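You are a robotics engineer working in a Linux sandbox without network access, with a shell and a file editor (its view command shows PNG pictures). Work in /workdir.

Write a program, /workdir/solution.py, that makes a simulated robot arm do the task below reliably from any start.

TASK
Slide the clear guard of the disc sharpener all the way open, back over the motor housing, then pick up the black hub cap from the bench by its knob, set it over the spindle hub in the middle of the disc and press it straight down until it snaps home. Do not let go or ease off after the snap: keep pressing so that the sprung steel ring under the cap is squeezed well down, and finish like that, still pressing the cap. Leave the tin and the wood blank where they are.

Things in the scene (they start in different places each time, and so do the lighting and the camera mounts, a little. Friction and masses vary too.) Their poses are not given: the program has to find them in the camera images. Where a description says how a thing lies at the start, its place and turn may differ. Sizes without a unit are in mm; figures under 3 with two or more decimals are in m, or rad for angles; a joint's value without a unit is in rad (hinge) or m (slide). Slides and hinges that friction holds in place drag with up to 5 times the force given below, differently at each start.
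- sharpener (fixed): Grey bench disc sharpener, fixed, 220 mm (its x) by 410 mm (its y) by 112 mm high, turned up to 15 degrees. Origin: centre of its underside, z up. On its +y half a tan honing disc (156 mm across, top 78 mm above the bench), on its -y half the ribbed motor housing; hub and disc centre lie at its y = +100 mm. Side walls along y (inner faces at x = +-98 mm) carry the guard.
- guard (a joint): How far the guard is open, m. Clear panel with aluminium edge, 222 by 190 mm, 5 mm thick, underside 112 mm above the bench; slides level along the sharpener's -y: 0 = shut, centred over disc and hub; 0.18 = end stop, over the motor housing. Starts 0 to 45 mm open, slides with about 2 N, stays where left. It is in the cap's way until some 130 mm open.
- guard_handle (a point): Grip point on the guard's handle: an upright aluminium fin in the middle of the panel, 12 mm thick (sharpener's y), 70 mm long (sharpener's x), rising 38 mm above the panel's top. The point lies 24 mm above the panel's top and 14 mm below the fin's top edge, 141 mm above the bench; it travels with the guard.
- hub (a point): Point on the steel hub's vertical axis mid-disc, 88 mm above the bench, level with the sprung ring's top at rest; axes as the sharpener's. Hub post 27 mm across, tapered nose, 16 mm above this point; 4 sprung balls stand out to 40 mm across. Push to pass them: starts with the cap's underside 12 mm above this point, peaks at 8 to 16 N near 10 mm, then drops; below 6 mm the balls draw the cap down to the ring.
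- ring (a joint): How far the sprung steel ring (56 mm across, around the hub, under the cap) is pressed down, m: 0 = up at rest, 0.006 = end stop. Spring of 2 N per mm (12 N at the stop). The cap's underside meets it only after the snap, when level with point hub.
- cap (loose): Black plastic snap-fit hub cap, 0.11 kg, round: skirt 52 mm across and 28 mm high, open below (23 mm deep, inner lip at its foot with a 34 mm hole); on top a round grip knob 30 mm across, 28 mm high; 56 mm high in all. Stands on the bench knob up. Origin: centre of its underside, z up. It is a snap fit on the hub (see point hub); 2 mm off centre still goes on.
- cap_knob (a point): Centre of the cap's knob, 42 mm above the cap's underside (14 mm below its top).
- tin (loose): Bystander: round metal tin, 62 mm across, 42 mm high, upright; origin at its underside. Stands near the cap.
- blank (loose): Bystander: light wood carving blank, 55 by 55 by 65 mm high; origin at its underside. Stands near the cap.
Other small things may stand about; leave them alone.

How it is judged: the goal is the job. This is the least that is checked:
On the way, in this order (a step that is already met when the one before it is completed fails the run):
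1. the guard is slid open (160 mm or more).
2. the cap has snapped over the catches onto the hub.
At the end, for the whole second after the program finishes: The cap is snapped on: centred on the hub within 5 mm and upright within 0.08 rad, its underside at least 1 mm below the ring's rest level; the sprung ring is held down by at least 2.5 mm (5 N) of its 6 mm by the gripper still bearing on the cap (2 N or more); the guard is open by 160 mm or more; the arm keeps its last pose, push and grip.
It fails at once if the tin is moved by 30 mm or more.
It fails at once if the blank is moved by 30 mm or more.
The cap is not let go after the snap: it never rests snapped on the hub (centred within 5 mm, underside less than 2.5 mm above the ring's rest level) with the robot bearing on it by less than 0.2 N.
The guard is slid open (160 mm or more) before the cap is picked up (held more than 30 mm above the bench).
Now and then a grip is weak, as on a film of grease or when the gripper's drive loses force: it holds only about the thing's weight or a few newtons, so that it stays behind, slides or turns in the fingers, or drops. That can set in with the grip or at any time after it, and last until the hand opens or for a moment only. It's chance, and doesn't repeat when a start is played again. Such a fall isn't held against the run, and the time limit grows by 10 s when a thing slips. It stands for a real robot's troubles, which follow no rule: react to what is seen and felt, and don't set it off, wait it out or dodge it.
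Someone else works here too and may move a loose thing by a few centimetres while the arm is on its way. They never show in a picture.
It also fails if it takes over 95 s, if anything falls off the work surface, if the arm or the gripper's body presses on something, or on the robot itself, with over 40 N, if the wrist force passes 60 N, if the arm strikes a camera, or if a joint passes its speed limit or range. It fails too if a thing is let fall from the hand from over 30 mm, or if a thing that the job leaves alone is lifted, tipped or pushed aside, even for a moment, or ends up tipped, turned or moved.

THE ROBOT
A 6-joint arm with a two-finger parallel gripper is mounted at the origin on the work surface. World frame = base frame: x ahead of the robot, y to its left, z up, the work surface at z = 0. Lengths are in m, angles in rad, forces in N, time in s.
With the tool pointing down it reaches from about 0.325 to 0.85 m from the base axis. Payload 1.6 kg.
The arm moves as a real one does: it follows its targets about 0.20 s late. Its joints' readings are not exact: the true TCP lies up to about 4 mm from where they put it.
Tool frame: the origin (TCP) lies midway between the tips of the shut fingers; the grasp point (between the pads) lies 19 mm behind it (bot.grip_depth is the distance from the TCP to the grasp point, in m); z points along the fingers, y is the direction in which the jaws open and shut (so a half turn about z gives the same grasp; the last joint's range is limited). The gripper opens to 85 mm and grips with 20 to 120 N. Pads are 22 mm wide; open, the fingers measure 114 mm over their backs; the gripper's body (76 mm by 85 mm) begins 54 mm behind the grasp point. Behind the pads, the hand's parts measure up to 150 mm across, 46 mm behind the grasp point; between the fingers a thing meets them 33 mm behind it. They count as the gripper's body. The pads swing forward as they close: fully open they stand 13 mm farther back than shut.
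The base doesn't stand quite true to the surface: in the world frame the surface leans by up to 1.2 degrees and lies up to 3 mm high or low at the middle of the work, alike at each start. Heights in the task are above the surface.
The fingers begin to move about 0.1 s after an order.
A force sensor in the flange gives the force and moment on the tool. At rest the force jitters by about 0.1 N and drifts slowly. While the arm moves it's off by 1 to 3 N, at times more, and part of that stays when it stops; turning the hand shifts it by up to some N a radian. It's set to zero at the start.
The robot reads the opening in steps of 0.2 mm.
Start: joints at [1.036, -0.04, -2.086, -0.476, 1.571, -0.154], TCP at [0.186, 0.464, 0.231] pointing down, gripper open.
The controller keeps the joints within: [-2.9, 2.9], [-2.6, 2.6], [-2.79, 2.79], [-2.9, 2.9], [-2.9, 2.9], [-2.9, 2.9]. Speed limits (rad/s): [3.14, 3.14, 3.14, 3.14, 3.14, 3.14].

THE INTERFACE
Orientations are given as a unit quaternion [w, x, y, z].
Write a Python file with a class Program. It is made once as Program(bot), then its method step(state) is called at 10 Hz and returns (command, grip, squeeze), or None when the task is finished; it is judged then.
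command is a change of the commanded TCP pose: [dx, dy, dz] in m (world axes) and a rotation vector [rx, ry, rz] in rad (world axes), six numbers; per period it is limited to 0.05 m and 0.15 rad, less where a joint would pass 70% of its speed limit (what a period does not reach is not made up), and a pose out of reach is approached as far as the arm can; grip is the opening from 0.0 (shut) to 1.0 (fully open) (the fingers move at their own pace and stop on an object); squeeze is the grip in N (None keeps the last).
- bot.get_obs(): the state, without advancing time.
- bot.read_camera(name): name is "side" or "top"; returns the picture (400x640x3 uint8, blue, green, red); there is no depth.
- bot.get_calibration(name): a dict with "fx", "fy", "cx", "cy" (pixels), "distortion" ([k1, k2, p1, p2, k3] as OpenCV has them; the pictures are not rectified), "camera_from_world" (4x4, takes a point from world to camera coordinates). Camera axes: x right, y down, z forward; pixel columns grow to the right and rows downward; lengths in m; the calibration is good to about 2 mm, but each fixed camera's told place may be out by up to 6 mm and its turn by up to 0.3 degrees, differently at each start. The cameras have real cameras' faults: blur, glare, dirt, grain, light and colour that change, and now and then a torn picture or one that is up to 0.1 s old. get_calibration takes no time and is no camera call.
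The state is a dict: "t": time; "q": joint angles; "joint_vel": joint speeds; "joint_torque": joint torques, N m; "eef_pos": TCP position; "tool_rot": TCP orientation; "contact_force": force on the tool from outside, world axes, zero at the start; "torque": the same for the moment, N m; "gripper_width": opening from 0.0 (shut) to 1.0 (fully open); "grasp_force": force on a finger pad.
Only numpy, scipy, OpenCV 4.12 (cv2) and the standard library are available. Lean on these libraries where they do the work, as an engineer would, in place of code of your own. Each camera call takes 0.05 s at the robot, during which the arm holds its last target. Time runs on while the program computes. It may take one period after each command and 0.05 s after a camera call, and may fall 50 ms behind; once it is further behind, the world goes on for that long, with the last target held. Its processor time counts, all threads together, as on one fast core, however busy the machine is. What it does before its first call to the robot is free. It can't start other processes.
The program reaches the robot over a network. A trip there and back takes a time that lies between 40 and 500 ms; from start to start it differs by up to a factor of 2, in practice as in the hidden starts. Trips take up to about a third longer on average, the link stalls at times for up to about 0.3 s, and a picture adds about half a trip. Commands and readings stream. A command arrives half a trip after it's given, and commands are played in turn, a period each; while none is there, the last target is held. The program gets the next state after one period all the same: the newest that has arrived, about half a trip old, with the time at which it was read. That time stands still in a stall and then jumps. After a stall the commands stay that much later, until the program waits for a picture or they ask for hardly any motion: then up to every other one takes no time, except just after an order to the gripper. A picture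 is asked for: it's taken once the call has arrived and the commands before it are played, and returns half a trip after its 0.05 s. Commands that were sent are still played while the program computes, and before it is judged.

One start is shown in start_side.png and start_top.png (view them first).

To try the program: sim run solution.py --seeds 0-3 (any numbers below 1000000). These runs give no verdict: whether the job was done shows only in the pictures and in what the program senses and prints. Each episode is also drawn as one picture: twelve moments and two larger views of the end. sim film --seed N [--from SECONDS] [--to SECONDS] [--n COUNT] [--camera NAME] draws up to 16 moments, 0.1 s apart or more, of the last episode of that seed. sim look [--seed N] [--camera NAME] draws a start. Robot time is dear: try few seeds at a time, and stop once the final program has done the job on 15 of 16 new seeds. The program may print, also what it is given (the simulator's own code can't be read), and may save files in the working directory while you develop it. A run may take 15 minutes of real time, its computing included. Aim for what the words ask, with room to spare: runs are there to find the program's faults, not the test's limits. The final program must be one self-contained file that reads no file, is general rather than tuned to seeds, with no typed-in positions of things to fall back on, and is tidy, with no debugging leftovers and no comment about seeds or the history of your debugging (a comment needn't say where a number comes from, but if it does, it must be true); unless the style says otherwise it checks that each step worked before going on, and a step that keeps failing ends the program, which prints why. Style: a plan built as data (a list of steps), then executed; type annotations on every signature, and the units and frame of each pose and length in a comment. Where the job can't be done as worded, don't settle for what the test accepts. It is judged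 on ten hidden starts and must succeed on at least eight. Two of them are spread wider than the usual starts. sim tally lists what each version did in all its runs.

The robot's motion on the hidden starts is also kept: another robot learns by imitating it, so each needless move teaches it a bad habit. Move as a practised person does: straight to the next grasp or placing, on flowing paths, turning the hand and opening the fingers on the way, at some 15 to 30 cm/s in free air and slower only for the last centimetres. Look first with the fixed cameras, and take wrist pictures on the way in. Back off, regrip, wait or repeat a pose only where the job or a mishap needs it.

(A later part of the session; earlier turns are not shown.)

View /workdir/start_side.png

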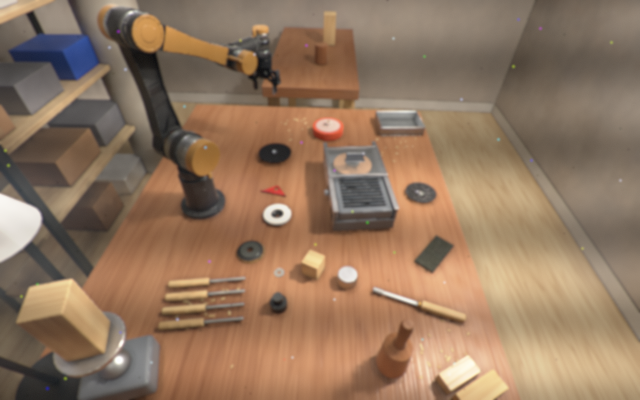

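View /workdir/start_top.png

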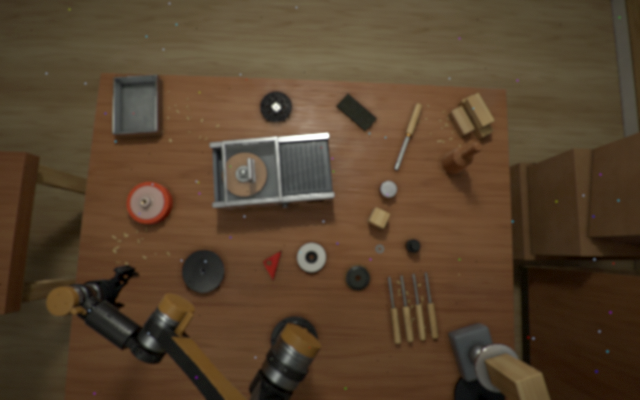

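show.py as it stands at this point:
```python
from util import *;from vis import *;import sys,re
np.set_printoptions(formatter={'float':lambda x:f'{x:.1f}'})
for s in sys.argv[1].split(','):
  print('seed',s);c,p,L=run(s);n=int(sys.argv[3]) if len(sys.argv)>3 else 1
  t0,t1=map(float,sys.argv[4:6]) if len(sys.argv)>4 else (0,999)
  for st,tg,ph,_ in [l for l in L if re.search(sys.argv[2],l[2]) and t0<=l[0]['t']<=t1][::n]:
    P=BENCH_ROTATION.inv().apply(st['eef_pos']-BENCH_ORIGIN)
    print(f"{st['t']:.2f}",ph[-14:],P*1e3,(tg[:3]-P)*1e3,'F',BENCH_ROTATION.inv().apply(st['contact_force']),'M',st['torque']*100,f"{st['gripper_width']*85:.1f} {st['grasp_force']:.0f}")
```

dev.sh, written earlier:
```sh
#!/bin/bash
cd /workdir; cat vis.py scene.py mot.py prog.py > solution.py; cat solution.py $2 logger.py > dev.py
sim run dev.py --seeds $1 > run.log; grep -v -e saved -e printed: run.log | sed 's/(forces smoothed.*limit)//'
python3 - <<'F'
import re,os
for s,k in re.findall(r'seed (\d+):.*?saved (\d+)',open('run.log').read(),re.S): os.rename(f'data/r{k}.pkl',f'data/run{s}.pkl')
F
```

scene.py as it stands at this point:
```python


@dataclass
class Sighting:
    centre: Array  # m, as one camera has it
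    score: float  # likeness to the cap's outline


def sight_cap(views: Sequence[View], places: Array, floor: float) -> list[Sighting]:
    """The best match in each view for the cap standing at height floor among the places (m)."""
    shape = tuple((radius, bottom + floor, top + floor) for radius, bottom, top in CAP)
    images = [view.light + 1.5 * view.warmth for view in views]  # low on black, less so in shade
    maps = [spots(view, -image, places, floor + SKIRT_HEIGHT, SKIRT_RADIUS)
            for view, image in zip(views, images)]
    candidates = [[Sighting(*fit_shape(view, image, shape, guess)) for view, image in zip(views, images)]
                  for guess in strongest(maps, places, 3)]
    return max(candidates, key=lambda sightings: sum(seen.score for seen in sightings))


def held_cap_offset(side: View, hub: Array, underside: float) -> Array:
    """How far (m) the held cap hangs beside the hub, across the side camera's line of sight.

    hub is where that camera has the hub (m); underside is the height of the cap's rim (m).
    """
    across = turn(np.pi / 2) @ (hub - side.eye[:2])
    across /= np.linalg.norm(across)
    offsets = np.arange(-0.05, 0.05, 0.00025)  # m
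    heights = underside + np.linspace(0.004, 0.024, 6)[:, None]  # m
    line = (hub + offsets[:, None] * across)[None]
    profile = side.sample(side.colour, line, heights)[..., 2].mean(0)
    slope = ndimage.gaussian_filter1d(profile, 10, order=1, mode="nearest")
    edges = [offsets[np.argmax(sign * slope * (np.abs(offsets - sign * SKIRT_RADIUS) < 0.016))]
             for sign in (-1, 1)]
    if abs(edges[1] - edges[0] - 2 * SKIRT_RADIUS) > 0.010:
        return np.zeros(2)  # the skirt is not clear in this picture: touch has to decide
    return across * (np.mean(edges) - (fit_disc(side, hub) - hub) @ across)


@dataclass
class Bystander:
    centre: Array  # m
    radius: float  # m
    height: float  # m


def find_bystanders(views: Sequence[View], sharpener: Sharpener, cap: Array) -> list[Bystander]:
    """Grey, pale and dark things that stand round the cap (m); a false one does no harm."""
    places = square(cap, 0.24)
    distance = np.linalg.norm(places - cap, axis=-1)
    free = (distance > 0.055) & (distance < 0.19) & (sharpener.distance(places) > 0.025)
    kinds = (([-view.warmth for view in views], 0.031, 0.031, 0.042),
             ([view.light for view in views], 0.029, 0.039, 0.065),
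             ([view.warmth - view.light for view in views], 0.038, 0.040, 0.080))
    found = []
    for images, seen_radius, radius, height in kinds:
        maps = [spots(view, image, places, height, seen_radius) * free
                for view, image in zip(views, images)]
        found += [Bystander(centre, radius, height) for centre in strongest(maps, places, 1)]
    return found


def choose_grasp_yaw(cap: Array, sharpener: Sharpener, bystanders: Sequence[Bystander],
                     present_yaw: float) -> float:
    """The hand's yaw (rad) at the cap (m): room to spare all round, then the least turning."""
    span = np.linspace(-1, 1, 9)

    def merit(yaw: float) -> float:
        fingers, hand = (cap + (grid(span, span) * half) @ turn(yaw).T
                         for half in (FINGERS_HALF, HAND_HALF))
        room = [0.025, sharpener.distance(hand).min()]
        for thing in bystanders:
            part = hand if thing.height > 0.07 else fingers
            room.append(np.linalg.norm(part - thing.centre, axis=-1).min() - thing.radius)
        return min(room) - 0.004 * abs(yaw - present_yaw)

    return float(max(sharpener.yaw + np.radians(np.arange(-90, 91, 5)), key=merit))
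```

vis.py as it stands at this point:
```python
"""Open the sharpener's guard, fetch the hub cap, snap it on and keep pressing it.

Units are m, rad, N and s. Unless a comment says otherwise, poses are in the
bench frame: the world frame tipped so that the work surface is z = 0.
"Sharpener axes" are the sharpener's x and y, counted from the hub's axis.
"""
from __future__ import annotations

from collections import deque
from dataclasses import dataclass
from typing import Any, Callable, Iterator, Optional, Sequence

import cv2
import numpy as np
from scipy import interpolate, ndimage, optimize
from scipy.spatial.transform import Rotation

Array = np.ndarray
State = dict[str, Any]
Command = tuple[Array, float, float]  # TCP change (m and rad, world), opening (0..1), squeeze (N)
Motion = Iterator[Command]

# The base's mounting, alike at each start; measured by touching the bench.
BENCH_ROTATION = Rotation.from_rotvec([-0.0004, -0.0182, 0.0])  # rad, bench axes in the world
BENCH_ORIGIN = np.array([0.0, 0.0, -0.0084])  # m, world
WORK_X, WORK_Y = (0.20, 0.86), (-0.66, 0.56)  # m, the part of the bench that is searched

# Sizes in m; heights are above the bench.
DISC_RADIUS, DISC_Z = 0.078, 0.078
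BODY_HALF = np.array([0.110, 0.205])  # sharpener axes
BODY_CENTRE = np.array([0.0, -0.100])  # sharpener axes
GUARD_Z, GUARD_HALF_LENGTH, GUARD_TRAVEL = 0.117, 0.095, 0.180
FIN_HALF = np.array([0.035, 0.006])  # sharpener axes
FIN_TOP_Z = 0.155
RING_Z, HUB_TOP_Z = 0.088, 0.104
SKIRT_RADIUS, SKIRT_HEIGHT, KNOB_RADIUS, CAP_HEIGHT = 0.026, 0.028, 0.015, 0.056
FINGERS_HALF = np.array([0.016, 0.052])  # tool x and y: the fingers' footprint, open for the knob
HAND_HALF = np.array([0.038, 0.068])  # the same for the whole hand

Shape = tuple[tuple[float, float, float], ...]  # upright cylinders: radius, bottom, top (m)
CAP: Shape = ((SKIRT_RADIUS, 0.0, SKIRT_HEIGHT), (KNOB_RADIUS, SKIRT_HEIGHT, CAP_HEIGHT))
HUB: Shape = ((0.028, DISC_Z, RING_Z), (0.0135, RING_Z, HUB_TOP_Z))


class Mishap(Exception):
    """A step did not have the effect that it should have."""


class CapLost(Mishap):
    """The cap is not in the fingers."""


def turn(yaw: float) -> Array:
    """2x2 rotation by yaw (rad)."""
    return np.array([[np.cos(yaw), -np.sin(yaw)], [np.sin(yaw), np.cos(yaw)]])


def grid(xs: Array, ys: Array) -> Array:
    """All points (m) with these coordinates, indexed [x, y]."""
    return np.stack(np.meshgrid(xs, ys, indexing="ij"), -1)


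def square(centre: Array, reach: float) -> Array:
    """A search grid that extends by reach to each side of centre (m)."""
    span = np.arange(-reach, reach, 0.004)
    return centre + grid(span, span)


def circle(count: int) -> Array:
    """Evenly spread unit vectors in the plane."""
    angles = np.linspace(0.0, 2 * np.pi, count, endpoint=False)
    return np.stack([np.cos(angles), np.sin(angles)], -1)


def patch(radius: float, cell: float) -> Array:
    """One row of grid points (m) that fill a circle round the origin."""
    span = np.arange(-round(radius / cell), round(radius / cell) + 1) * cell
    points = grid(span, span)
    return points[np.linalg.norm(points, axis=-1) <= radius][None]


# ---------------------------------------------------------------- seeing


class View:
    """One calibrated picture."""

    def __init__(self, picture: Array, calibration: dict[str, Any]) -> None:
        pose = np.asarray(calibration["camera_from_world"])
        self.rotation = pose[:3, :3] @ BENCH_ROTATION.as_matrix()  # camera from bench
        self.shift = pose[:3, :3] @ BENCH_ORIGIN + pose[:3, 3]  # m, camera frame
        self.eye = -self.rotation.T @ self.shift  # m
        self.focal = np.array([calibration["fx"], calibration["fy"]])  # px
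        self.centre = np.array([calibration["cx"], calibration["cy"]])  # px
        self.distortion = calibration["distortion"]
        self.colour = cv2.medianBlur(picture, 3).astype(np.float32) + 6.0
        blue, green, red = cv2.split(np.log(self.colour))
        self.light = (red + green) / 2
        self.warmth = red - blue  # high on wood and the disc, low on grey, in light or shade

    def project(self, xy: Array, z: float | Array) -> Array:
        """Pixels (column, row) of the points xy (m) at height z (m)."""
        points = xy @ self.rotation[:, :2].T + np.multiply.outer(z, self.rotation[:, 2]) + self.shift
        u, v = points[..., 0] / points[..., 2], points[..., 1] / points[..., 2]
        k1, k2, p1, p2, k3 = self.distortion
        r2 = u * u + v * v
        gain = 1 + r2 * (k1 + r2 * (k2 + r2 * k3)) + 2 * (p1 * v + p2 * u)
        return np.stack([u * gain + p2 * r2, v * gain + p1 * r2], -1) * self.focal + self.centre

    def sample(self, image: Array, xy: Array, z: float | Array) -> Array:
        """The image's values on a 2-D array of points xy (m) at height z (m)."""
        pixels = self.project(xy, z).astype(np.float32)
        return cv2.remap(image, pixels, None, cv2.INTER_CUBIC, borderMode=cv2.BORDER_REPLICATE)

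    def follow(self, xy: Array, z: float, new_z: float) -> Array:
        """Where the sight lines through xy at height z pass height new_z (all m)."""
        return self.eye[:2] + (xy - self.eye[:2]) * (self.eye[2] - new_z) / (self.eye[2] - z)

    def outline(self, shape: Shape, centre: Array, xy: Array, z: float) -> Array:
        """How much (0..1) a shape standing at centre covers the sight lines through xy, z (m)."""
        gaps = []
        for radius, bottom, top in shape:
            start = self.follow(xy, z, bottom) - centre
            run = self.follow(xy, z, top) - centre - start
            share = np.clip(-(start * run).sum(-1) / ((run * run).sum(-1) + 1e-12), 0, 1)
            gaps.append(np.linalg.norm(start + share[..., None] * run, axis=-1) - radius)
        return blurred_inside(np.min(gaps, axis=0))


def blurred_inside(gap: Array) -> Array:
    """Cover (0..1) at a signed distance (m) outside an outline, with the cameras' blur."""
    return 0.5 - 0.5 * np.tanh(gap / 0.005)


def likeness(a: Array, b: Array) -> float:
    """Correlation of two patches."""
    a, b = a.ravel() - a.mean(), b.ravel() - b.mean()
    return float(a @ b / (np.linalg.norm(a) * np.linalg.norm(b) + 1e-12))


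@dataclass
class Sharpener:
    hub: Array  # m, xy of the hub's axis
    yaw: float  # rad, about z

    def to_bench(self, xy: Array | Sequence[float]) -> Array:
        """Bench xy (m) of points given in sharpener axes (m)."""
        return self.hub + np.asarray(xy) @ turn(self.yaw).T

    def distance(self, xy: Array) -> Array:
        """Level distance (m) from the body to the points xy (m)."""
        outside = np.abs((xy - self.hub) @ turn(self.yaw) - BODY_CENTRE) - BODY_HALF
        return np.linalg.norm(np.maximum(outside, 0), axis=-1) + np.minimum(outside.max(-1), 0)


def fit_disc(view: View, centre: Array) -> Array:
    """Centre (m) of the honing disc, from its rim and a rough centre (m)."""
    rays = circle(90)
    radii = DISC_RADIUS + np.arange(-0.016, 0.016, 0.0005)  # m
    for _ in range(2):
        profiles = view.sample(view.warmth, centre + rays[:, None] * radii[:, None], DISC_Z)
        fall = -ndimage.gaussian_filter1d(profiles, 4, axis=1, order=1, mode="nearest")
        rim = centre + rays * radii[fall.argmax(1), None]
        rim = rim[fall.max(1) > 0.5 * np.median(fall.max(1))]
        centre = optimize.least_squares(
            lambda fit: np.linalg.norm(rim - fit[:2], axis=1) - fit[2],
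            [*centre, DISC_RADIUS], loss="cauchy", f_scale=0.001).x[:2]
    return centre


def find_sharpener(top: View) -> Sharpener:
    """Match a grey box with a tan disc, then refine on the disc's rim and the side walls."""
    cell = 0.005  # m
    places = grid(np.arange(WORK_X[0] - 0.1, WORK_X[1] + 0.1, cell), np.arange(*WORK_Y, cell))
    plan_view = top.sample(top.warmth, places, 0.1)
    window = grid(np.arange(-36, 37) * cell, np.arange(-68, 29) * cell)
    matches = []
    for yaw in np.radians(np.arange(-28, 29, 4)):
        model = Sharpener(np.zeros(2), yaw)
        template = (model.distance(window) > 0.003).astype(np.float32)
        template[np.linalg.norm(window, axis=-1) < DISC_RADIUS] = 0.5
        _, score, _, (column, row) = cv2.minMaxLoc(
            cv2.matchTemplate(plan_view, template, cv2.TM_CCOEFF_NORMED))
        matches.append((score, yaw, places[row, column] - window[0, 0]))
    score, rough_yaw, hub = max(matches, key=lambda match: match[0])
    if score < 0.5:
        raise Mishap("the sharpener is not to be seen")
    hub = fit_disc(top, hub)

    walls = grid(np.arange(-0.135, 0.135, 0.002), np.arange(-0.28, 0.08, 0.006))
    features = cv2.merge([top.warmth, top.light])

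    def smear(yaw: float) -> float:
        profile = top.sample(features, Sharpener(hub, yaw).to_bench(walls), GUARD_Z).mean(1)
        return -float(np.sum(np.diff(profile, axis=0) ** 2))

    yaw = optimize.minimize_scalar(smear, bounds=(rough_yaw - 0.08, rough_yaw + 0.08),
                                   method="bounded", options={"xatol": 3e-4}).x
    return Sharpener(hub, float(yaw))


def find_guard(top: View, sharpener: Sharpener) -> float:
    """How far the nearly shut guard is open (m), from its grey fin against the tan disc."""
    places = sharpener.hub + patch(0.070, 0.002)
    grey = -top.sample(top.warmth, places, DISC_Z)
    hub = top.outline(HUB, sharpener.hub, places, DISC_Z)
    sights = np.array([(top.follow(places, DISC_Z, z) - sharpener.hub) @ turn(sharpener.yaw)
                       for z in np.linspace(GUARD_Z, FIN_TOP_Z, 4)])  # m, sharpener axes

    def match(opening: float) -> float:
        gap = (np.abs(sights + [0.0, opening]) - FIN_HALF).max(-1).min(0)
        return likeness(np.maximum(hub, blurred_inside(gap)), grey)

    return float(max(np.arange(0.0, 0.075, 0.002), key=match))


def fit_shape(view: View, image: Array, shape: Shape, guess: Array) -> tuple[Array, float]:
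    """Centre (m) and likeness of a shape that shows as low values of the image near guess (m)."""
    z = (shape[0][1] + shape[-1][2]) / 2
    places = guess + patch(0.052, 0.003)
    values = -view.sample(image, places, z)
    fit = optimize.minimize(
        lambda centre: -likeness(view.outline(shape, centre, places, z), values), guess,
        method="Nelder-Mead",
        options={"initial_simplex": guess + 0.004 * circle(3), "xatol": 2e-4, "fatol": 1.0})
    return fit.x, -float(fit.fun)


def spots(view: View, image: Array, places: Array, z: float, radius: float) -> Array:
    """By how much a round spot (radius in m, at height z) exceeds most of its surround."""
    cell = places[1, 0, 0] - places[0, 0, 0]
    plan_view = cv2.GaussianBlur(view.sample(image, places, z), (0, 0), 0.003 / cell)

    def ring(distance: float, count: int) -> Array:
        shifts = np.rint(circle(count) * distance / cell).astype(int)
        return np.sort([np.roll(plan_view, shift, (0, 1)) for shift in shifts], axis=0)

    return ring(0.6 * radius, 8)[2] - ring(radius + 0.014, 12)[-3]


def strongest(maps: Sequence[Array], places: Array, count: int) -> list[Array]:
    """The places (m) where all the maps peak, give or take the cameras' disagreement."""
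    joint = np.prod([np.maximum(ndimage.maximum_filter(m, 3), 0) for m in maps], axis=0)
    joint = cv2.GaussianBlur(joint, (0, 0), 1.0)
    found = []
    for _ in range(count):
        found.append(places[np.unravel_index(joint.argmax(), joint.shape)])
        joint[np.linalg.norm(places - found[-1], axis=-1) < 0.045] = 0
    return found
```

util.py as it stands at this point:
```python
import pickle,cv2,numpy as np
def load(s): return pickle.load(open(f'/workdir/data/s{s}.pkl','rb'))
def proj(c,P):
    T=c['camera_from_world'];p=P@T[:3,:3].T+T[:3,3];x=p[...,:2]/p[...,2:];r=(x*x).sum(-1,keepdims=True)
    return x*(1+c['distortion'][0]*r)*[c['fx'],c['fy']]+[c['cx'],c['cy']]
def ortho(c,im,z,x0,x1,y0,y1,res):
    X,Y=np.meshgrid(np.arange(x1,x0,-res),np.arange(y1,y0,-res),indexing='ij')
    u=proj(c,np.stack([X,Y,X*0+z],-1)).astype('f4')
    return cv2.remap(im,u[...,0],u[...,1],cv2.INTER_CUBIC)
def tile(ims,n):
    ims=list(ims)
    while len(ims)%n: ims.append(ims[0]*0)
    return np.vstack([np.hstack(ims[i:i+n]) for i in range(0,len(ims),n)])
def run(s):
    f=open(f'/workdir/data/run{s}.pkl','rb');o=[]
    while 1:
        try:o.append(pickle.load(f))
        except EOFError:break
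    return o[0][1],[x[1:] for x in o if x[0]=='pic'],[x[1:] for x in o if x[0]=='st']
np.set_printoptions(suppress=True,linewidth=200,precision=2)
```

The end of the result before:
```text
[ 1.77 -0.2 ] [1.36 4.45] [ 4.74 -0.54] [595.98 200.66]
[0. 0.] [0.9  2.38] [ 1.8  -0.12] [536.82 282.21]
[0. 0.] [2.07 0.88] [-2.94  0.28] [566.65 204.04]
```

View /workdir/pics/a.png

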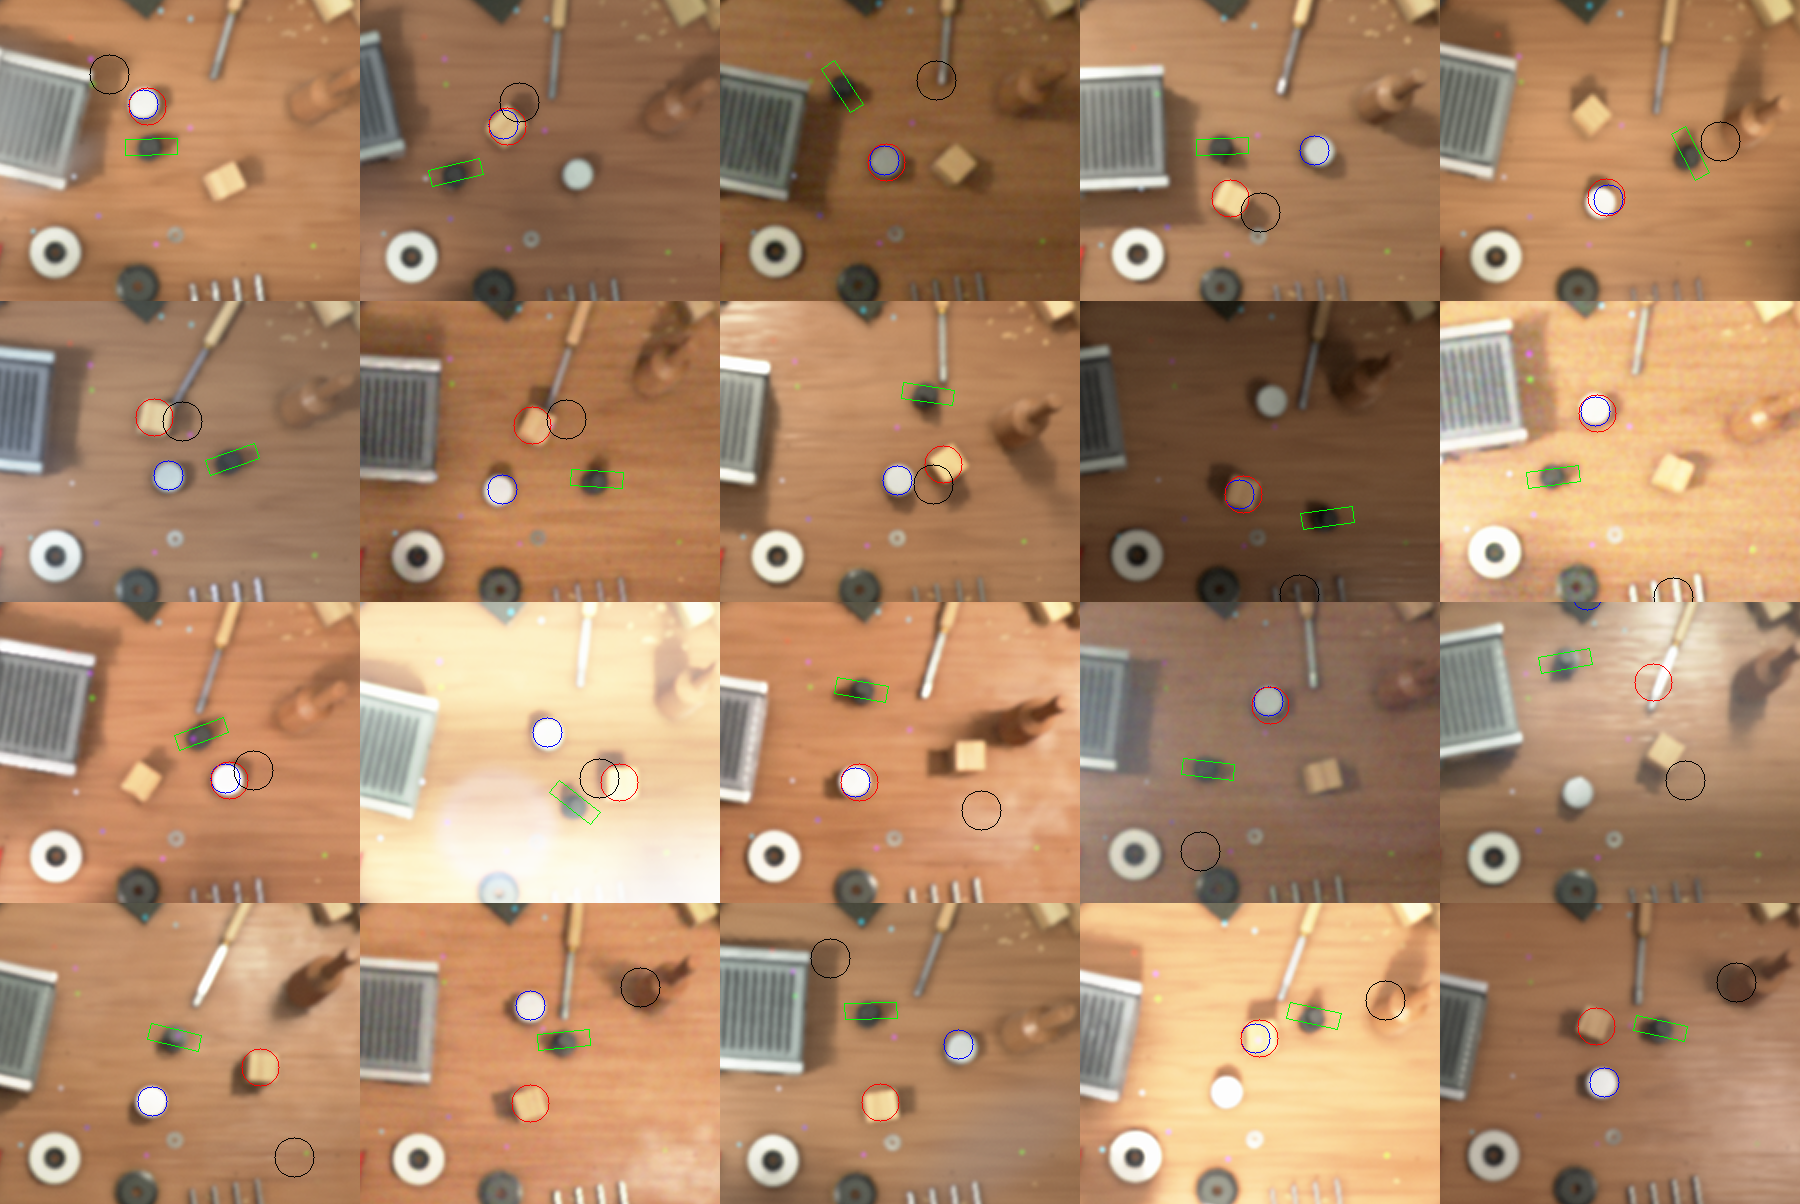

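```bash
cd /workdir; python3 - <<'E'
s=open('scene.py').read()
a=s.index('    kinds = ');b=s.index('    return found',a)
s=s[:a]+'''    kinds = (([-view.warmth for view in views], 0.031, 0.042),  # image, radius and height (m)
             ([view.light for view in views], 0.029, 0.065),
             ([view.warmth - view.light for view in views], 0.038, 0.080))
    found = []
    for images, radius, height in kinds:
        maps = [spots(view, image, places, height, radius) * free for view, image in zip(views, images)]
        centre, = strongest(maps, places, 1)
        found.append(Bystander(centre, height))
        free &= np.linalg.norm(places - centre, axis=-1) > 0.06
'''+s[b:]
s=s.replace("    radius: float  # m\n","").replace("thing.radius","BYSTANDER_RADIUS")
open('scene.py','w').write(s)
s=open('vis.py').read()
s=s.replace("FINGERS_HALF =","BYSTANDER_RADIUS = 0.039  # out to the blank's corners\nFINGERS_HALF =")
open('vis.py','w').write(s)
E
cat > inj.py <<'E'

def held_cap_offset(side,hub,u,_f=held_cap_offset):
    import pickle
    for s,o in {0:(.0045,0),1:(0,.007),3:(0,0),4:(-.009,0)}.items():
        if abs(View(np.zeros((4,4,3),'u1'),pickle.load(open(f'/workdir/data/s{s}.pkl','rb'))['cal']['side']).eye-side.eye).max()<1e-6:
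            print('inject',o,'seen',_f(side,hub,u));return -np.array(o,float)
E
./dev.sh 0,1,3,4 inj.py; python3 show.py 0,3 open_guard 2 2.5 9;python3 show.py 0,1,3,4 'snap|squeeze' 2
```

```text
seed 0: ran (22.17 s, 0.3 s of it while the program computed)
  peaks : {'wrist_N': 27.85, 'joint_speed': 0.33}
    inject (0.0045, 0) seen [ 0.00176267 -0.00019971]
    16.7 s, snap cap: the cap sat on the hub off centre
    Done: the cap is snapped on and pressed with 15 N.
seed 1: ran (21.42 s, 0.31 s of it while the program computed)
  peaks : {'wrist_N': 27.83, 'joint_speed': 0.34}
    inject (0, 0.007) seen [-9.06953263e-04  5.86888863e-05]
    16.3 s, snap cap: the cap sat on the hub off centre
    Done: the cap is snapped on and pressed with 15 N.
seed 3: ran (21.72 s, 0.28 s of it while the program computed)
  peaks : {'wrist_N': 18.63, 'joint_speed': 0.48}; upsets: ['cap was moved 25 mm at 4.3 s']
    inject (0, 0) seen [-0.01203278  0.00092082]
    15.2 s, snap cap: the cap sat on the hub off centre
    Done: the cap is snapped on and pressed with 15 N.
seed 4: ran (20.68 s, 0.28 s of it while the program computed)
  peaks : {'wrist_N': 33.77, 'joint_speed': 0.22}
    inject (-0.009, 0) seen [0. 0.]
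    Done: the cap is snapped on and pressed with 16 N.
seed 0 drawn, picture: /workdir/pics/film_29_0.png
seed 1 drawn, picture: /workdir/pics/film_29_1.png
seed 3 drawn, picture: /workdir/pics/film_29_3.png
seed 4 drawn, picture: /workdir/pics/film_29_4.png
4 run
seed 0
2.58 pen_guard/move [439.1 272.4 222.4] [115.1 -86.6 -8.3] F [4.6 -2.9 -0.0] M [-10.3 -14.9 -4.9] 60.0 0
2.78 pen_guard/move [482.7 238.9 220.2] [99.2 -74.3 -28.1] F [5.9 -4.1 -1.5] M [-14.1 -14.9 -3.8] 60.0 0
2.99 pen_guard/move [528.3 204.2 217.4] [57.6 -42.7 -63.2] F [5.1 -6.3 0.3] M [-18.8 -17.2 -6.9] 60.0 0
3.19 pen_guard/move [565.1 175.3 204.7] [20.8 -13.8 -73.7] F [5.8 -7.2 0.7] M [-24.6 -20.0 -7.8] 60.0 0
3.38 pen_guard/move [582.9 162.5 178.5] [2.4 -3.6 -50.5] F [6.0 -6.9 0.5] M [-24.0 -21.9 -8.1] 60.0 0
3.58 pen_guard/move [586.0 159.8 146.7] [-5.9 -21.8 -18.7] F [5.6 -7.0 -0.3] M [-23.9 -18.8 -9.3] 60.0 0
3.77 pen_guard/move [585.9 160.1 132.3] [-13.9 -55.2 -4.3] F [5.4 -7.1 -0.1] M [-23.5 -17.1 -7.5] 60.0 0
3.98 pen_guard/move [582.4 151.7 127.0] [-18.6 -79.9 1.0] F [5.2 -5.9 0.1] M [-18.7 -17.1 -8.6] 60.0 0
4.17 pen_guard/move [576.9 128.3 126.9] [-21.3 -89.6 1.1] F [7.1 -3.3 -3.2] M [37.5 -49.8 -5.8] 60.0 2
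4.39 pen_guard/move [568.0 91.4 127.0] [-18.0 -75.8 1.0] F [5.3 -2.1 -4.3] M [43.2 -17.2 -0.1] 60.0 2
4.59 open_guard [560.2 58.1 127.5] [-11.4 -47.3 0.5] F [4.6 -2.4 -3.9] M [46.6 7.6 2.8] 60.0 2
4.79 open_guard [553.2 28.6 127.8] [-5.0 -20.1 0.2] F [4.1 -3.3 -3.6] M [36.3 2.3 1.7] 60.0 2
4.99 open_guard [549.8 14.3 128.0] [-2.1 -8.2 0.0] F [6.4 -3.9 -3.4] M [24.4 -27.3 -5.1] 60.0 2
5.19 open_guard [548.8 10.1 128.1] [-1.7 -6.4 -0.1] F [7.0 -4.4 -2.9] M [20.3 -48.3 -8.2] 60.0 2
5.38 open_guard [548.1 7.9 128.1] [-1.6 -6.4 -0.1] F [7.5 -3.3 -2.6] M [24.6 -52.6 -8.2] 60.0 2
5.59 open_guard [547.5 5.3 128.1] [-1.6 -6.1 -0.1] F [8.3 -4.0 -2.9] M [17.0 -75.0 -12.1] 60.0 2
5.79 open_guard [546.9 2.9 128.1] [-1.6 -6.1 -0.1] F [9.2 -4.3 -1.9] M [19.6 -78.8 -12.7] 60.0 2
seed 3
2.52 pen_guard/move [468.9 236.2 217.4] [56.2 -44.4 -44.3] F [-0.3 -1.5 0.2] M [-1.7 -0.2 -1.2] 60.0 0
2.72 pen_guard/move [504.2 207.2 205.3] [20.9 -15.3 -66.0] F [1.2 -1.5 -0.3] M [-4.6 -1.8 -2.6] 60.0 0
2.92 pen_guard/move [522.8 193.1 177.4] [2.3 -1.3 -49.4] F [0.5 -2.1 -0.6] M [-3.4 -0.5 -0.8] 60.0 0
3.12 pen_guard/move [525.3 190.5 147.0] [0.2 -9.8 -19.0] F [0.1 -1.7 -0.5] M [-3.0 0.8 -0.6] 60.0 0
3.32 pen_guard/move [525.2 190.8 131.8] [1.2 -41.2 -3.8] F [0.2 -2.0 -0.4] M [-1.3 2.1 -1.0] 60.0 0
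3.52 pen_guard/move [524.9 181.2 127.4] [2.6 -66.2 0.6] F [0.1 -1.0 -0.9] M [1.0 2.0 0.4] 60.0 0
3.73 pen_guard/move [525.9 154.2 126.9] [2.7 -73.9 1.1] F [4.0 4.8 -3.9] M [79.9 -53.9 -4.0] 60.0 3
3.92 pen_guard/move [527.2 121.8 127.0] [2.5 -76.1 1.0] F [3.8 4.5 -3.3] M [81.9 -50.8 -4.7] 60.0 3
4.12 pen_guard/move [528.5 86.0 127.1] [2.2 -72.6 0.9] F [3.8 3.5 -3.4] M [82.4 -56.3 -5.2] 60.0 3
4.32 pen_guard/move [529.6 52.9 127.2] [1.4 -53.0 0.8] F [4.0 3.6 -3.0] M [81.5 -60.5 -5.8] 60.0 2
4.52 open_guard [530.7 22.2 127.4] [0.5 -24.6 0.6] F [3.5 3.5 -2.4] M [77.5 -63.3 -7.7] 60.0 2
4.72 open_guard [531.1 4.5 127.5] [0.2 -9.4 0.5] F [3.8 3.1 -1.5] M [73.7 -62.0 -7.0] 60.0 2
4.92 open_guard [531.1 -0.4 127.5] [0.2 -6.9 0.5] F [3.6 3.1 -1.3] M [77.6 -64.7 -5.7] 60.0 2
5.12 open_guard [531.1 -3.1 127.5] [0.3 -6.6 0.5] F [4.5 3.0 -0.8] M [79.3 -64.2 -7.6] 60.0 2
5.33 open_guard [531.1 -4.5 127.4] [-0.1 5.0 0.6] F [4.9 8.8 -2.8] M [164.4 -74.9 -4.5] 60.0 5
seed 0
13.81 snap_cap [595.5 200.3 140.1] [4.5 0.3 -0.9] F [5.3 -7.0 -1.4] M [-23.4 -17.8 -8.2] 28.6 40
13.97 snap_cap [595.3 200.5 139.2] [4.7 0.1 -1.6] F [4.7 -6.8 -0.8] M [-23.6 -16.1 -7.5] 28.6 40
14.21 snap_cap [598.5 201.3 139.2] [1.5 -0.7 -3.2] F [5.3 -6.9 -1.2] M [-22.4 -16.8 -8.8] 28.6 40
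14.37 snap_cap [599.0 201.4 138.1] [1.0 -0.8 -3.7] F [5.0 -6.8 -1.3] M [-23.0 -15.1 -6.7] 28.6 40
14.59 snap_cap [599.8 201.1 136.9] [0.3 -0.5 -4.1] F [5.1 -6.9 -1.8] M [-25.4 -15.2 -7.8] 28.6 40
14.81 snap_cap [600.6 201.0 135.9] [-0.6 -0.4 -4.7] F [5.5 -6.8 -1.4] M [-23.3 -17.6 -8.3] 28.6 40
15.01 snap_cap [600.3 200.9 133.9] [-0.3 -0.3 -4.3] F [5.0 -6.8 -1.4] M [-23.5 -16.7 -7.7] 28.6 40
15.18 snap_cap [600.0 200.8 132.2] [0.0 -0.2 -4.2] F [4.9 -6.8 -1.1] M [-23.9 -15.9 -7.4] 28.6 40
15.39 snap_cap [600.2 200.8 130.9] [-0.2 -0.2 -4.5] F [4.7 -7.5 1.6] M [-27.6 -0.9 -7.9] 28.6 40
15.60 snap_cap [601.1 201.0 130.6] [-1.1 -0.4 -5.8] F [4.4 -7.8 8.3] M [-31.4 20.4 -8.0] 28.6 41
15.81 snap_cap [602.0 201.2 130.4] [-2.0 -0.6 -7.2] F [3.8 -7.5 13.2] M [-34.0 45.3 -5.1] 28.6 41
16.00 snap_cap [602.7 201.2 130.1] [-2.7 -0.6 -8.5] F [1.3 -7.6 19.3] M [-46.8 109.2 -5.6] 28.6 42
16.21 p_cap/sidestep [603.6 201.4 129.7] [-5.5 -1.4 4.3] F [1.7 -7.8 22.4] M [-45.6 98.6 -7.9] 28.6 42
16.40 p_cap/sidestep [604.3 201.5 129.2] [-8.1 -2.1 4.8] F [1.5 -7.7 25.5] M [-48.9 103.6 -6.3] 28.6 43
16.57 p_cap/sidestep [600.7 201.7 130.1] [-4.5 -2.3 3.9] F [6.1 -6.8 0.4] M [-21.2 -24.1 -9.6] 28.6 40
16.81 snap_cap [596.3 200.1 131.7] [-0.1 -0.7 0.6] F [5.3 -6.5 -2.1] M [-22.8 -18.1 -8.4] 28.6 40
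17.01 snap_cap [596.0 199.7 133.1] [0.2 -0.3 -2.4] F [5.8 -7.4 -1.7] M [-24.9 -16.5 -7.6] 28.6 40
17.18 snap_cap [595.7 199.6 132.9] [0.5 -0.2 -3.7] F [5.5 -7.0 -1.7] M [-26.1 -17.3 -8.6] 28.6 40
17.40 snap_cap [596.2 199.6 132.8] [0.0 -0.2 -5.3] F [5.2 -7.3 -1.6] M [-25.3 -17.4 -10.2] 28.6 40
17.61 snap_cap [596.4 199.8 130.9] [-0.2 -0.4 -4.9] F [4.9 -6.8 0.2] M [-24.2 -18.9 -7.9] 28.6 40
17.81 snap_cap [597.0 200.0 129.9] [-0.8 -0.6 -5.5] F [6.1 -5.8 4.8] M [-1.4 -45.6 -8.2] 28.6 41
18.01 snap_cap [597.5 200.3 129.1] [-1.3 -0.9 -6.3] F [6.3 -6.3 9.3] M [-8.1 -37.7 -6.9] 28.6 41
18.21 snap_cap [598.0 200.5 128.3] [-1.8 -1.1 -7.2] F [4.8 -6.6 12.5] M [-20.4 -7.5 -6.5] 28.6 41
18.38 snap_cap [598.2 200.5 127.2] [-2.0 -1.1 -7.7] F [5.3 -6.5 12.2] M [-15.7 -8.6 -4.3] 28.6 41
18.59 snap_cap [595.9 200.6 122.0] [0.3 -1.2 -7.4] F [12.8 -3.8 -4.5] M [40.6 -182.0 -7.5] 28.6 41
18.81 squeeze_ring [594.8 200.3 119.0] [1.4 -0.9 -5.5] F [8.0 -5.4 -4.9] M [3.5 -71.5 -6.2] 28.6 41
19.00 squeeze_ring [595.8 200.3 118.1] [0.4 -0.9 -5.5] F [5.7 -6.9 -0.1] M [-9.5 -29.6 -9.2] 28.6 41
19.21 squeeze_ring [596.5 200.0 115.3] [-0.3 -0.6 -3.6] F [4.0 -6.0 4.7] M [-11.5 -1.0 -8.0] 28.6 42
19.41 squeeze_ring [596.7 199.9 114.4] [-0.5 -0.5 -3.5] F [3.3 -6.3 6.3] M [-15.5 4.6 -7.5] 28.6 42
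19.59 squeeze_ring [596.9 199.8 113.8] [-0.7 -0.4 -3.5] F [3.5 -6.2 7.6] M [-17.9 7.7 -7.2] 28.6 42
19.79 squeeze_ring [597.1 199.8 113.2] [-0.9 -0.4 -3.3] F [3.0 -6.4 9.1] M [-21.8 13.0 -8.0] 28.6 42
19.98 squeeze_ring [597.2 199.9 112.7] [-1.0 -0.4 -3.2] F [2.8 -6.9 9.8] M [-24.0 15.6 -8.4] 28.6 42
20.20 squeeze_ring [597.5 199.9 112.4] [-1.3 -0.5 -3.2] F [2.7 -6.9 11.5] M [-28.3 19.8 -7.1] 28.6 42
20.41 squeeze_ring [597.8 199.9 112.3] [-1.6 -0.5 -3.2] F [1.9 -6.8 12.7] M [-29.0 28.1 -8.1] 28.6 42
seed 1
13.68 snap_cap [536.4 282.5 139.6] [0.4 6.5 -0.4] F [-3.8 -0.5 -0.5] M [-2.5 3.5 -1.0] 28.6 40
13.88 snap_cap [536.2 286.5 139.3] [0.5 2.5 -1.7] F [-3.8 -0.3 -1.1] M [1.2 4.4 0.1] 28.6 40
14.08 snap_cap [536.1 288.9 138.5] [0.6 0.1 -2.5] F [-4.0 -0.3 -0.8] M [-0.8 4.6 -1.8] 28.6 40
14.28 snap_cap [536.4 289.1 137.3] [0.3 -0.2 -2.9] F [-4.3 -0.2 -0.8] M [-0.8 3.5 -1.1] 28.6 40
14.48 snap_cap [537.1 289.4 136.5] [-0.4 -0.4 -3.7] F [-4.7 -0.3 -1.4] M [0.0 3.7 -0.6] 28.6 40
14.68 snap_cap [537.1 289.4 134.9] [-0.3 -0.4 -3.7] F [-4.1 -0.2 -0.9] M [-0.2 2.2 -0.6] 28.6 40
14.88 snap_cap [536.8 289.2 133.0] [-0.0 -0.2 -3.4] F [-4.0 -0.1 -0.9] M [-1.9 3.0 0.2] 28.6 40
15.07 snap_cap [536.9 288.5 131.3] [-0.2 0.5 -3.3] F [-3.9 -0.8 -0.3] M [-9.5 3.6 -0.9] 28.6 40
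15.28 snap_cap [537.7 288.8 131.0] [-1.0 0.1 -4.6] F [-5.6 -2.2 6.9] M [-59.7 24.3 -4.8] 28.6 40
15.47 snap_cap [538.6 289.1 130.8] [-1.9 -0.2 -6.0] F [-5.7 -4.0 12.8] M [-95.8 36.0 -6.3] 28.6 41
15.68 snap_cap [539.6 289.4 130.7] [-2.8 -0.5 -7.5] F [-8.5 -6.0 19.6] M [-162.5 83.5 -12.4] 28.6 42
15.88 p_cap/sidestep [540.4 289.5 130.5] [-2.6 -2.2 4.1] F [-9.0 -7.4 24.5] M [-203.6 94.2 -12.6] 28.6 42
16.07 p_cap/sidestep [540.3 289.2 130.5] [-1.4 -3.6 4.1] F [-2.3 -6.0 17.2] M [-158.0 -42.4 1.0] 28.6 41
16.28 snap_cap [536.5 288.0 131.2] [2.4 -2.4 2.6] F [-3.8 0.2 1.2] M [2.2 -4.1 -0.3] 28.6 40
16.48 snap_cap [537.0 286.7 132.1] [1.9 -1.1 0.1] F [-4.4 -0.4 -1.4] M [-1.0 3.6 -2.1] 28.6 40
16.67 snap_cap [537.9 286.0 132.9] [1.0 -0.4 -2.3] F [-4.4 -0.2 -1.0] M [-1.3 3.5 -1.2] 28.6 40
16.88 snap_cap [538.9 286.0 133.6] [-0.1 -0.4 -4.6] F [-4.4 -0.3 -1.1] M [0.0 3.4 0.5] 28.6 40
17.08 snap_cap [539.5 286.2 132.1] [-0.7 -0.6 -4.7] F [-4.3 -0.6 -0.9] M [-1.2 1.7 -2.5] 28.6 40
17.27 snap_cap [540.0 286.2 131.0] [-1.1 -0.6 -5.1] F [-5.2 0.0 6.3] M [-10.8 20.8 -1.8] 28.6 40
17.48 snap_cap [540.8 285.2 130.1] [-1.9 0.4 -5.9] F [-6.4 -2.7 11.2] M [-73.1 65.1 -2.6] 28.6 41
17.68 snap_cap [541.2 285.1 129.1] [-2.4 0.4 -6.5] F [-8.6 -4.3 13.6] M [-108.1 107.6 -3.0] 28.6 41
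17.87 snap_cap [539.8 284.4 125.6] [-0.9 1.2 -6.3] F [-5.8 -4.0 -0.4] M [-59.7 62.1 -3.0] 28.6 40
18.07 snap_cap [538.4 284.4 121.5] [0.5 1.2 -5.9] F [-4.0 -1.6 -5.7] M [-31.4 -1.1 -0.5] 28.6 40
18.27 squeeze_ring [538.8 285.1 119.3] [0.1 0.5 -4.9] F [-4.4 -1.6 -3.4] M [-20.8 17.0 -3.5] 28.6 40
18.48 squeeze_ring [539.7 285.5 117.1] [-0.8 0.1 -3.9] F [-5.8 -3.2 2.7] M [-49.8 31.0 -1.5] 28.6 41
18.68 squeeze_ring [539.7 285.5 115.6] [-0.8 0.1 -3.4] F [-5.1 -4.1 5.2] M [-64.7 30.4 -2.2] 28.6 41
18.88 squeeze_ring [539.8 285.6 114.5] [-0.9 -0.0 -3.1] F [-5.9 -4.6 7.2] M [-67.5 43.9 -1.6] 28.6 41
19.07 squeeze_ring [539.9 285.7 113.8] [-1.1 -0.1 -3.0] F [-6.3 -5.2 8.8] M [-73.4 54.7 -1.4] 28.6 41
19.27 squeeze_ring [540.1 285.8 113.2] [-1.2 -0.2 -2.9] F [-6.9 -5.3 10.0] M [-77.7 64.2 -3.9] 28.6 41
19.48 squeeze_ring [540.2 285.9 112.8] [-1.4 -0.3 -2.9] F [-6.8 -5.1 10.7] M [-80.4 69.0 -3.0] 28.6 41
19.68 squeeze_ring [540.5 285.9 112.8] [-1.6 -0.3 -3.0] F [-8.1 -5.5 13.1] M [-89.7 82.2 -2.4] 28.6 42
19.88 squeeze_ring [540.7 286.0 112.7] [-1.8 -0.5 -3.0] F [-8.1 -6.0 14.0] M [-97.2 90.4 -4.3] 28.6 42
seed 3
13.43 snap_cap [525.1 198.7 140.4] [-0.2 0.7 -1.2] F [0.7 -1.8 -1.7] M [-2.7 0.1 -1.5] 27.9 39
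13.64 snap_cap [524.9 199.3 140.0] [0.1 0.1 -2.4] F [0.8 -1.3 -1.4] M [-1.7 -1.2 -0.8] 27.9 39
13.83 snap_cap [524.8 199.5 139.2] [0.1 -0.1 -3.2] F [0.6 -1.5 -1.2] M [-2.4 -0.1 -1.1] 27.9 39
14.03 snap_cap [524.7 199.6 137.6] [0.2 -0.2 -3.2] F [-0.1 -1.4 -1.3] M [-2.5 -0.7 -1.6] 27.9 39
14.23 snap_cap [524.7 199.6 136.0] [0.2 -0.2 -3.2] F [0.4 -1.3 -1.6] M [-0.8 0.0 -1.4] 27.9 39
14.43 snap_cap [524.9 199.7 134.7] [0.0 -0.3 -3.5] F [0.4 -1.8 0.7] M [-3.2 5.2 -2.2] 27.9 39
14.64 p_cap/sidestep [525.7 199.9 134.1] [-0.8 -0.4 4.0] F [-2.2 -2.1 6.5] M [-10.0 32.5 -1.5] 27.9 40
14.84 p_cap/sidestep [525.9 199.8 132.6] [3.0 0.5 5.6] F [3.0 -1.9 3.4] M [1.2 -77.1 -0.9] 27.9 40
14.93 p_cap/sidestep [525.4 199.7 132.4] [3.4 0.6 5.8] F [5.5 -1.1 2.3] M [12.8 -128.2 -0.3] 27.9 40
15.24 snap_cap [526.3 200.1 136.0] [2.5 0.2 1.3] F [-0.2 -1.8 -1.1] M [-1.5 -1.6 -2.6] 27.9 39
15.43 snap_cap [527.9 200.5 137.6] [0.9 -0.2 -1.8] F [0.4 -1.8 -1.7] M [-1.4 0.4 -1.2] 27.9 39
15.62 snap_cap [528.2 200.6 137.6] [0.6 -0.2 -3.5] F [0.6 -1.6 -1.5] M [-3.9 0.4 -0.9] 27.9 39
15.83 snap_cap [528.8 200.7 136.5] [-0.0 -0.4 -4.0] F [1.0 -2.1 -1.5] M [-2.2 -1.7 -2.3] 27.9 39
16.04 snap_cap [529.4 200.8 135.3] [-0.5 -0.5 -4.3] F [0.0 -2.2 -1.5] M [-3.8 0.9 -0.8] 27.9 39
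16.23 snap_cap [528.9 200.6 133.3] [-0.1 -0.3 -3.9] F [0.5 -2.0 -0.8] M [-1.6 0.1 -1.4] 27.9 39
16.44 snap_cap [529.0 200.5 131.7] [-0.2 -0.2 -4.0] F [0.8 -1.6 -0.0] M [-2.4 -17.4 -0.6] 27.9 39
16.63 snap_cap [529.5 200.7 130.9] [-0.7 -0.4 -4.7] F [-0.6 -1.9 5.8] M [-6.2 7.3 -1.8] 27.9 40
16.82 snap_cap [530.3 201.0 130.6] [-1.5 -0.6 -6.1] F [-1.3 -1.9 9.9] M [-4.4 12.2 -1.1] 27.9 40
17.04 snap_cap [531.3 201.3 130.1] [-2.4 -1.0 -7.1] F [0.3 -1.8 13.4] M [-24.9 -16.1 -1.8] 27.9 40
17.23 snap_cap [531.9 200.8 129.0] [-3.1 -0.5 -7.6] F [4.9 -3.4 12.1] M [-52.5 -89.9 1.9] 27.9 41
17.43 snap_cap [531.9 200.7 127.3] [-3.1 -0.4 -7.6] F [5.8 -3.7 9.5] M [-58.5 -130.2 0.3] 27.9 40
17.64 snap_cap [530.3 200.2 123.2] [-1.5 0.1 -6.7] F [9.5 -6.4 -2.5] M [-58.7 -195.0 -1.7] 27.9 40
17.82 snap_cap [529.9 200.2 121.0] [-1.0 0.1 -7.8] F [12.9 0.2 -8.6] M [27.5 -274.3 0.4] 27.9 40
18.04 squeeze_ring [530.0 200.3 118.4] [-1.2 0.1 -5.5] F [6.5 -2.7 1.6] M [-13.7 -130.2 -1.6] 27.7 42
18.23 squeeze_ring [530.7 200.4 116.4] [-1.9 -0.1 -4.3] F [6.9 -2.9 5.5] M [-19.4 -112.1 0.5] 27.7 42
18.43 squeeze_ring [531.0 200.5 115.6] [-2.2 -0.2 -4.2] F [6.5 -3.4 6.6] M [-25.5 -100.3 1.9] 27.7 42
18.63 squeeze_ring [531.1 200.5 115.0] [-2.3 -0.2 -4.2] F [6.4 -3.5 7.5] M [-33.5 -93.0 1.2] 27.7 42
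18.84 squeeze_ring [531.3 200.6 114.5] [-2.5 -0.3 -4.2] F [6.2 -2.8 8.0] M [-28.9 -94.6 2.2] 27.7 42
19.04 squeeze_ring [531.4 200.6 114.0] [-2.6 -0.3 -4.2] F [6.0 -3.3 9.0] M [-33.0 -89.2 3.0] 27.7 43
19.24 squeeze_ring [531.6 200.6 113.6] [-2.7 -0.3 -4.1] F [5.6 -3.5 10.0] M [-36.2 -80.9 2.6] 27.7 43
19.44 squeeze_ring [531.7 200.6 113.3] [-2.8 -0.3 -4.1] F [5.7 -3.5 10.5] M [-36.1 -82.2 3.5] 27.7 43
19.64 squeeze_ring [531.7 200.7 113.0] [-2.9 -0.3 -4.0] F [5.5 -3.9 11.0] M [-37.3 -76.4 1.5] 27.7 43
19.82 squeeze_ring [531.8 200.7 112.8] [-3.0 -0.4 -4.1] F [6.1 -3.9 11.2] M [-38.4 -78.6 2.4] 27.7 43
20.02 squeeze_ring [532.0 200.7 112.8] [-3.2 -0.4 -4.1] F [5.5 -3.5 12.7] M [-39.1 -67.3 2.5] 27.7 43
seed 4
15.02 snap_cap [612.4 231.4 139.7] [-8.5 -0.1 -0.5] F [0.9 3.9 -0.9] M [12.3 -1.8 -3.7] 28.8 33
15.19 snap_cap [607.8 231.3 138.0] [-4.0 -0.1 -0.4] F [1.3 4.5 -1.5] M [13.6 -1.7 -2.5] 28.8 33
15.41 snap_cap [604.2 231.5 138.7] [-0.4 -0.3 -2.7] F [0.7 4.6 -0.7] M [14.0 0.9 -5.6] 28.8 33
15.62 snap_cap [603.9 231.4 138.2] [0.0 -0.2 -3.8] F [1.0 4.5 -1.0] M [13.0 -1.4 -4.4] 28.8 33
15.82 snap_cap [604.0 231.5 137.6] [-0.1 -0.2 -4.8] F [0.5 4.5 -0.8] M [13.9 0.6 -4.9] 28.8 33
15.98 snap_cap [603.8 231.4 135.5] [0.1 -0.2 -4.3] F [0.7 4.6 -1.4] M [13.7 0.9 -5.1] 28.8 33
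16.22 snap_cap [603.7 231.4 133.1] [0.1 -0.2 -3.5] F [0.3 4.6 -1.4] M [13.6 -0.2 -3.6] 28.8 33
16.42 snap_cap [603.8 231.5 131.5] [0.1 -0.2 -3.5] F [0.4 4.4 -0.2] M [14.8 -6.4 -4.8] 28.8 32
16.61 snap_cap [604.0 231.5 130.3] [-0.1 -0.3 -3.9] F [0.5 4.8 2.2] M [18.8 7.2 -4.0] 28.8 32
16.82 snap_cap [603.7 232.3 128.7] [0.2 -1.0 -3.9] F [-0.0 4.5 2.9] M [20.7 7.6 -3.1] 28.8 33
17.01 snap_cap [603.3 233.0 127.0] [0.5 -1.7 -3.8] F [-0.5 5.6 3.4] M [42.0 14.2 -3.3] 28.8 33
17.21 snap_cap [603.4 232.8 125.4] [0.5 -1.6 -3.8] F [-1.1 6.5 5.0] M [62.2 24.7 -1.3] 29.0 33
17.42 snap_cap [604.3 232.7 124.9] [-0.4 -1.5 -4.9] F [-1.5 6.7 9.0] M [66.5 34.6 -1.5] 29.0 33
17.62 snap_cap [604.9 232.8 124.1] [-1.0 -1.6 -5.7] F [-0.4 7.3 10.8] M [70.7 9.6 -0.4] 28.6 44
17.82 snap_cap [605.3 232.8 123.0] [-1.4 -1.5 -6.2] F [1.9 7.3 9.9] M [66.9 -40.3 2.2] 28.6 44
18.02 snap_cap [605.3 232.5 120.8] [-1.4 -1.3 -5.6] F [7.8 8.5 2.6] M [93.9 -160.9 7.0] 28.6 43
18.22 snap_cap [605.1 232.0 118.4] [-1.2 -0.8 -8.2] F [12.9 8.1 -2.9] M [101.5 -254.3 5.7] 28.6 43
18.42 squeeze_ring [605.6 231.2 116.6] [-1.7 -0.0 -7.2] F [11.2 8.0 -0.0] M [98.2 -210.8 5.7] 28.6 43
18.60 squeeze_ring [605.6 230.6 113.4] [-1.8 0.6 -4.5] F [2.7 5.5 8.5] M [40.9 -31.6 1.6] 28.6 44
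18.82 squeeze_ring [605.9 231.1 112.3] [-2.0 0.1 -3.7] F [1.2 5.1 11.8] M [23.0 1.7 2.7] 28.6 45
19.02 squeeze_ring [606.2 231.3 112.2] [-2.3 -0.1 -3.7] F [0.3 4.5 13.8] M [19.0 23.6 2.0] 28.6 45
```

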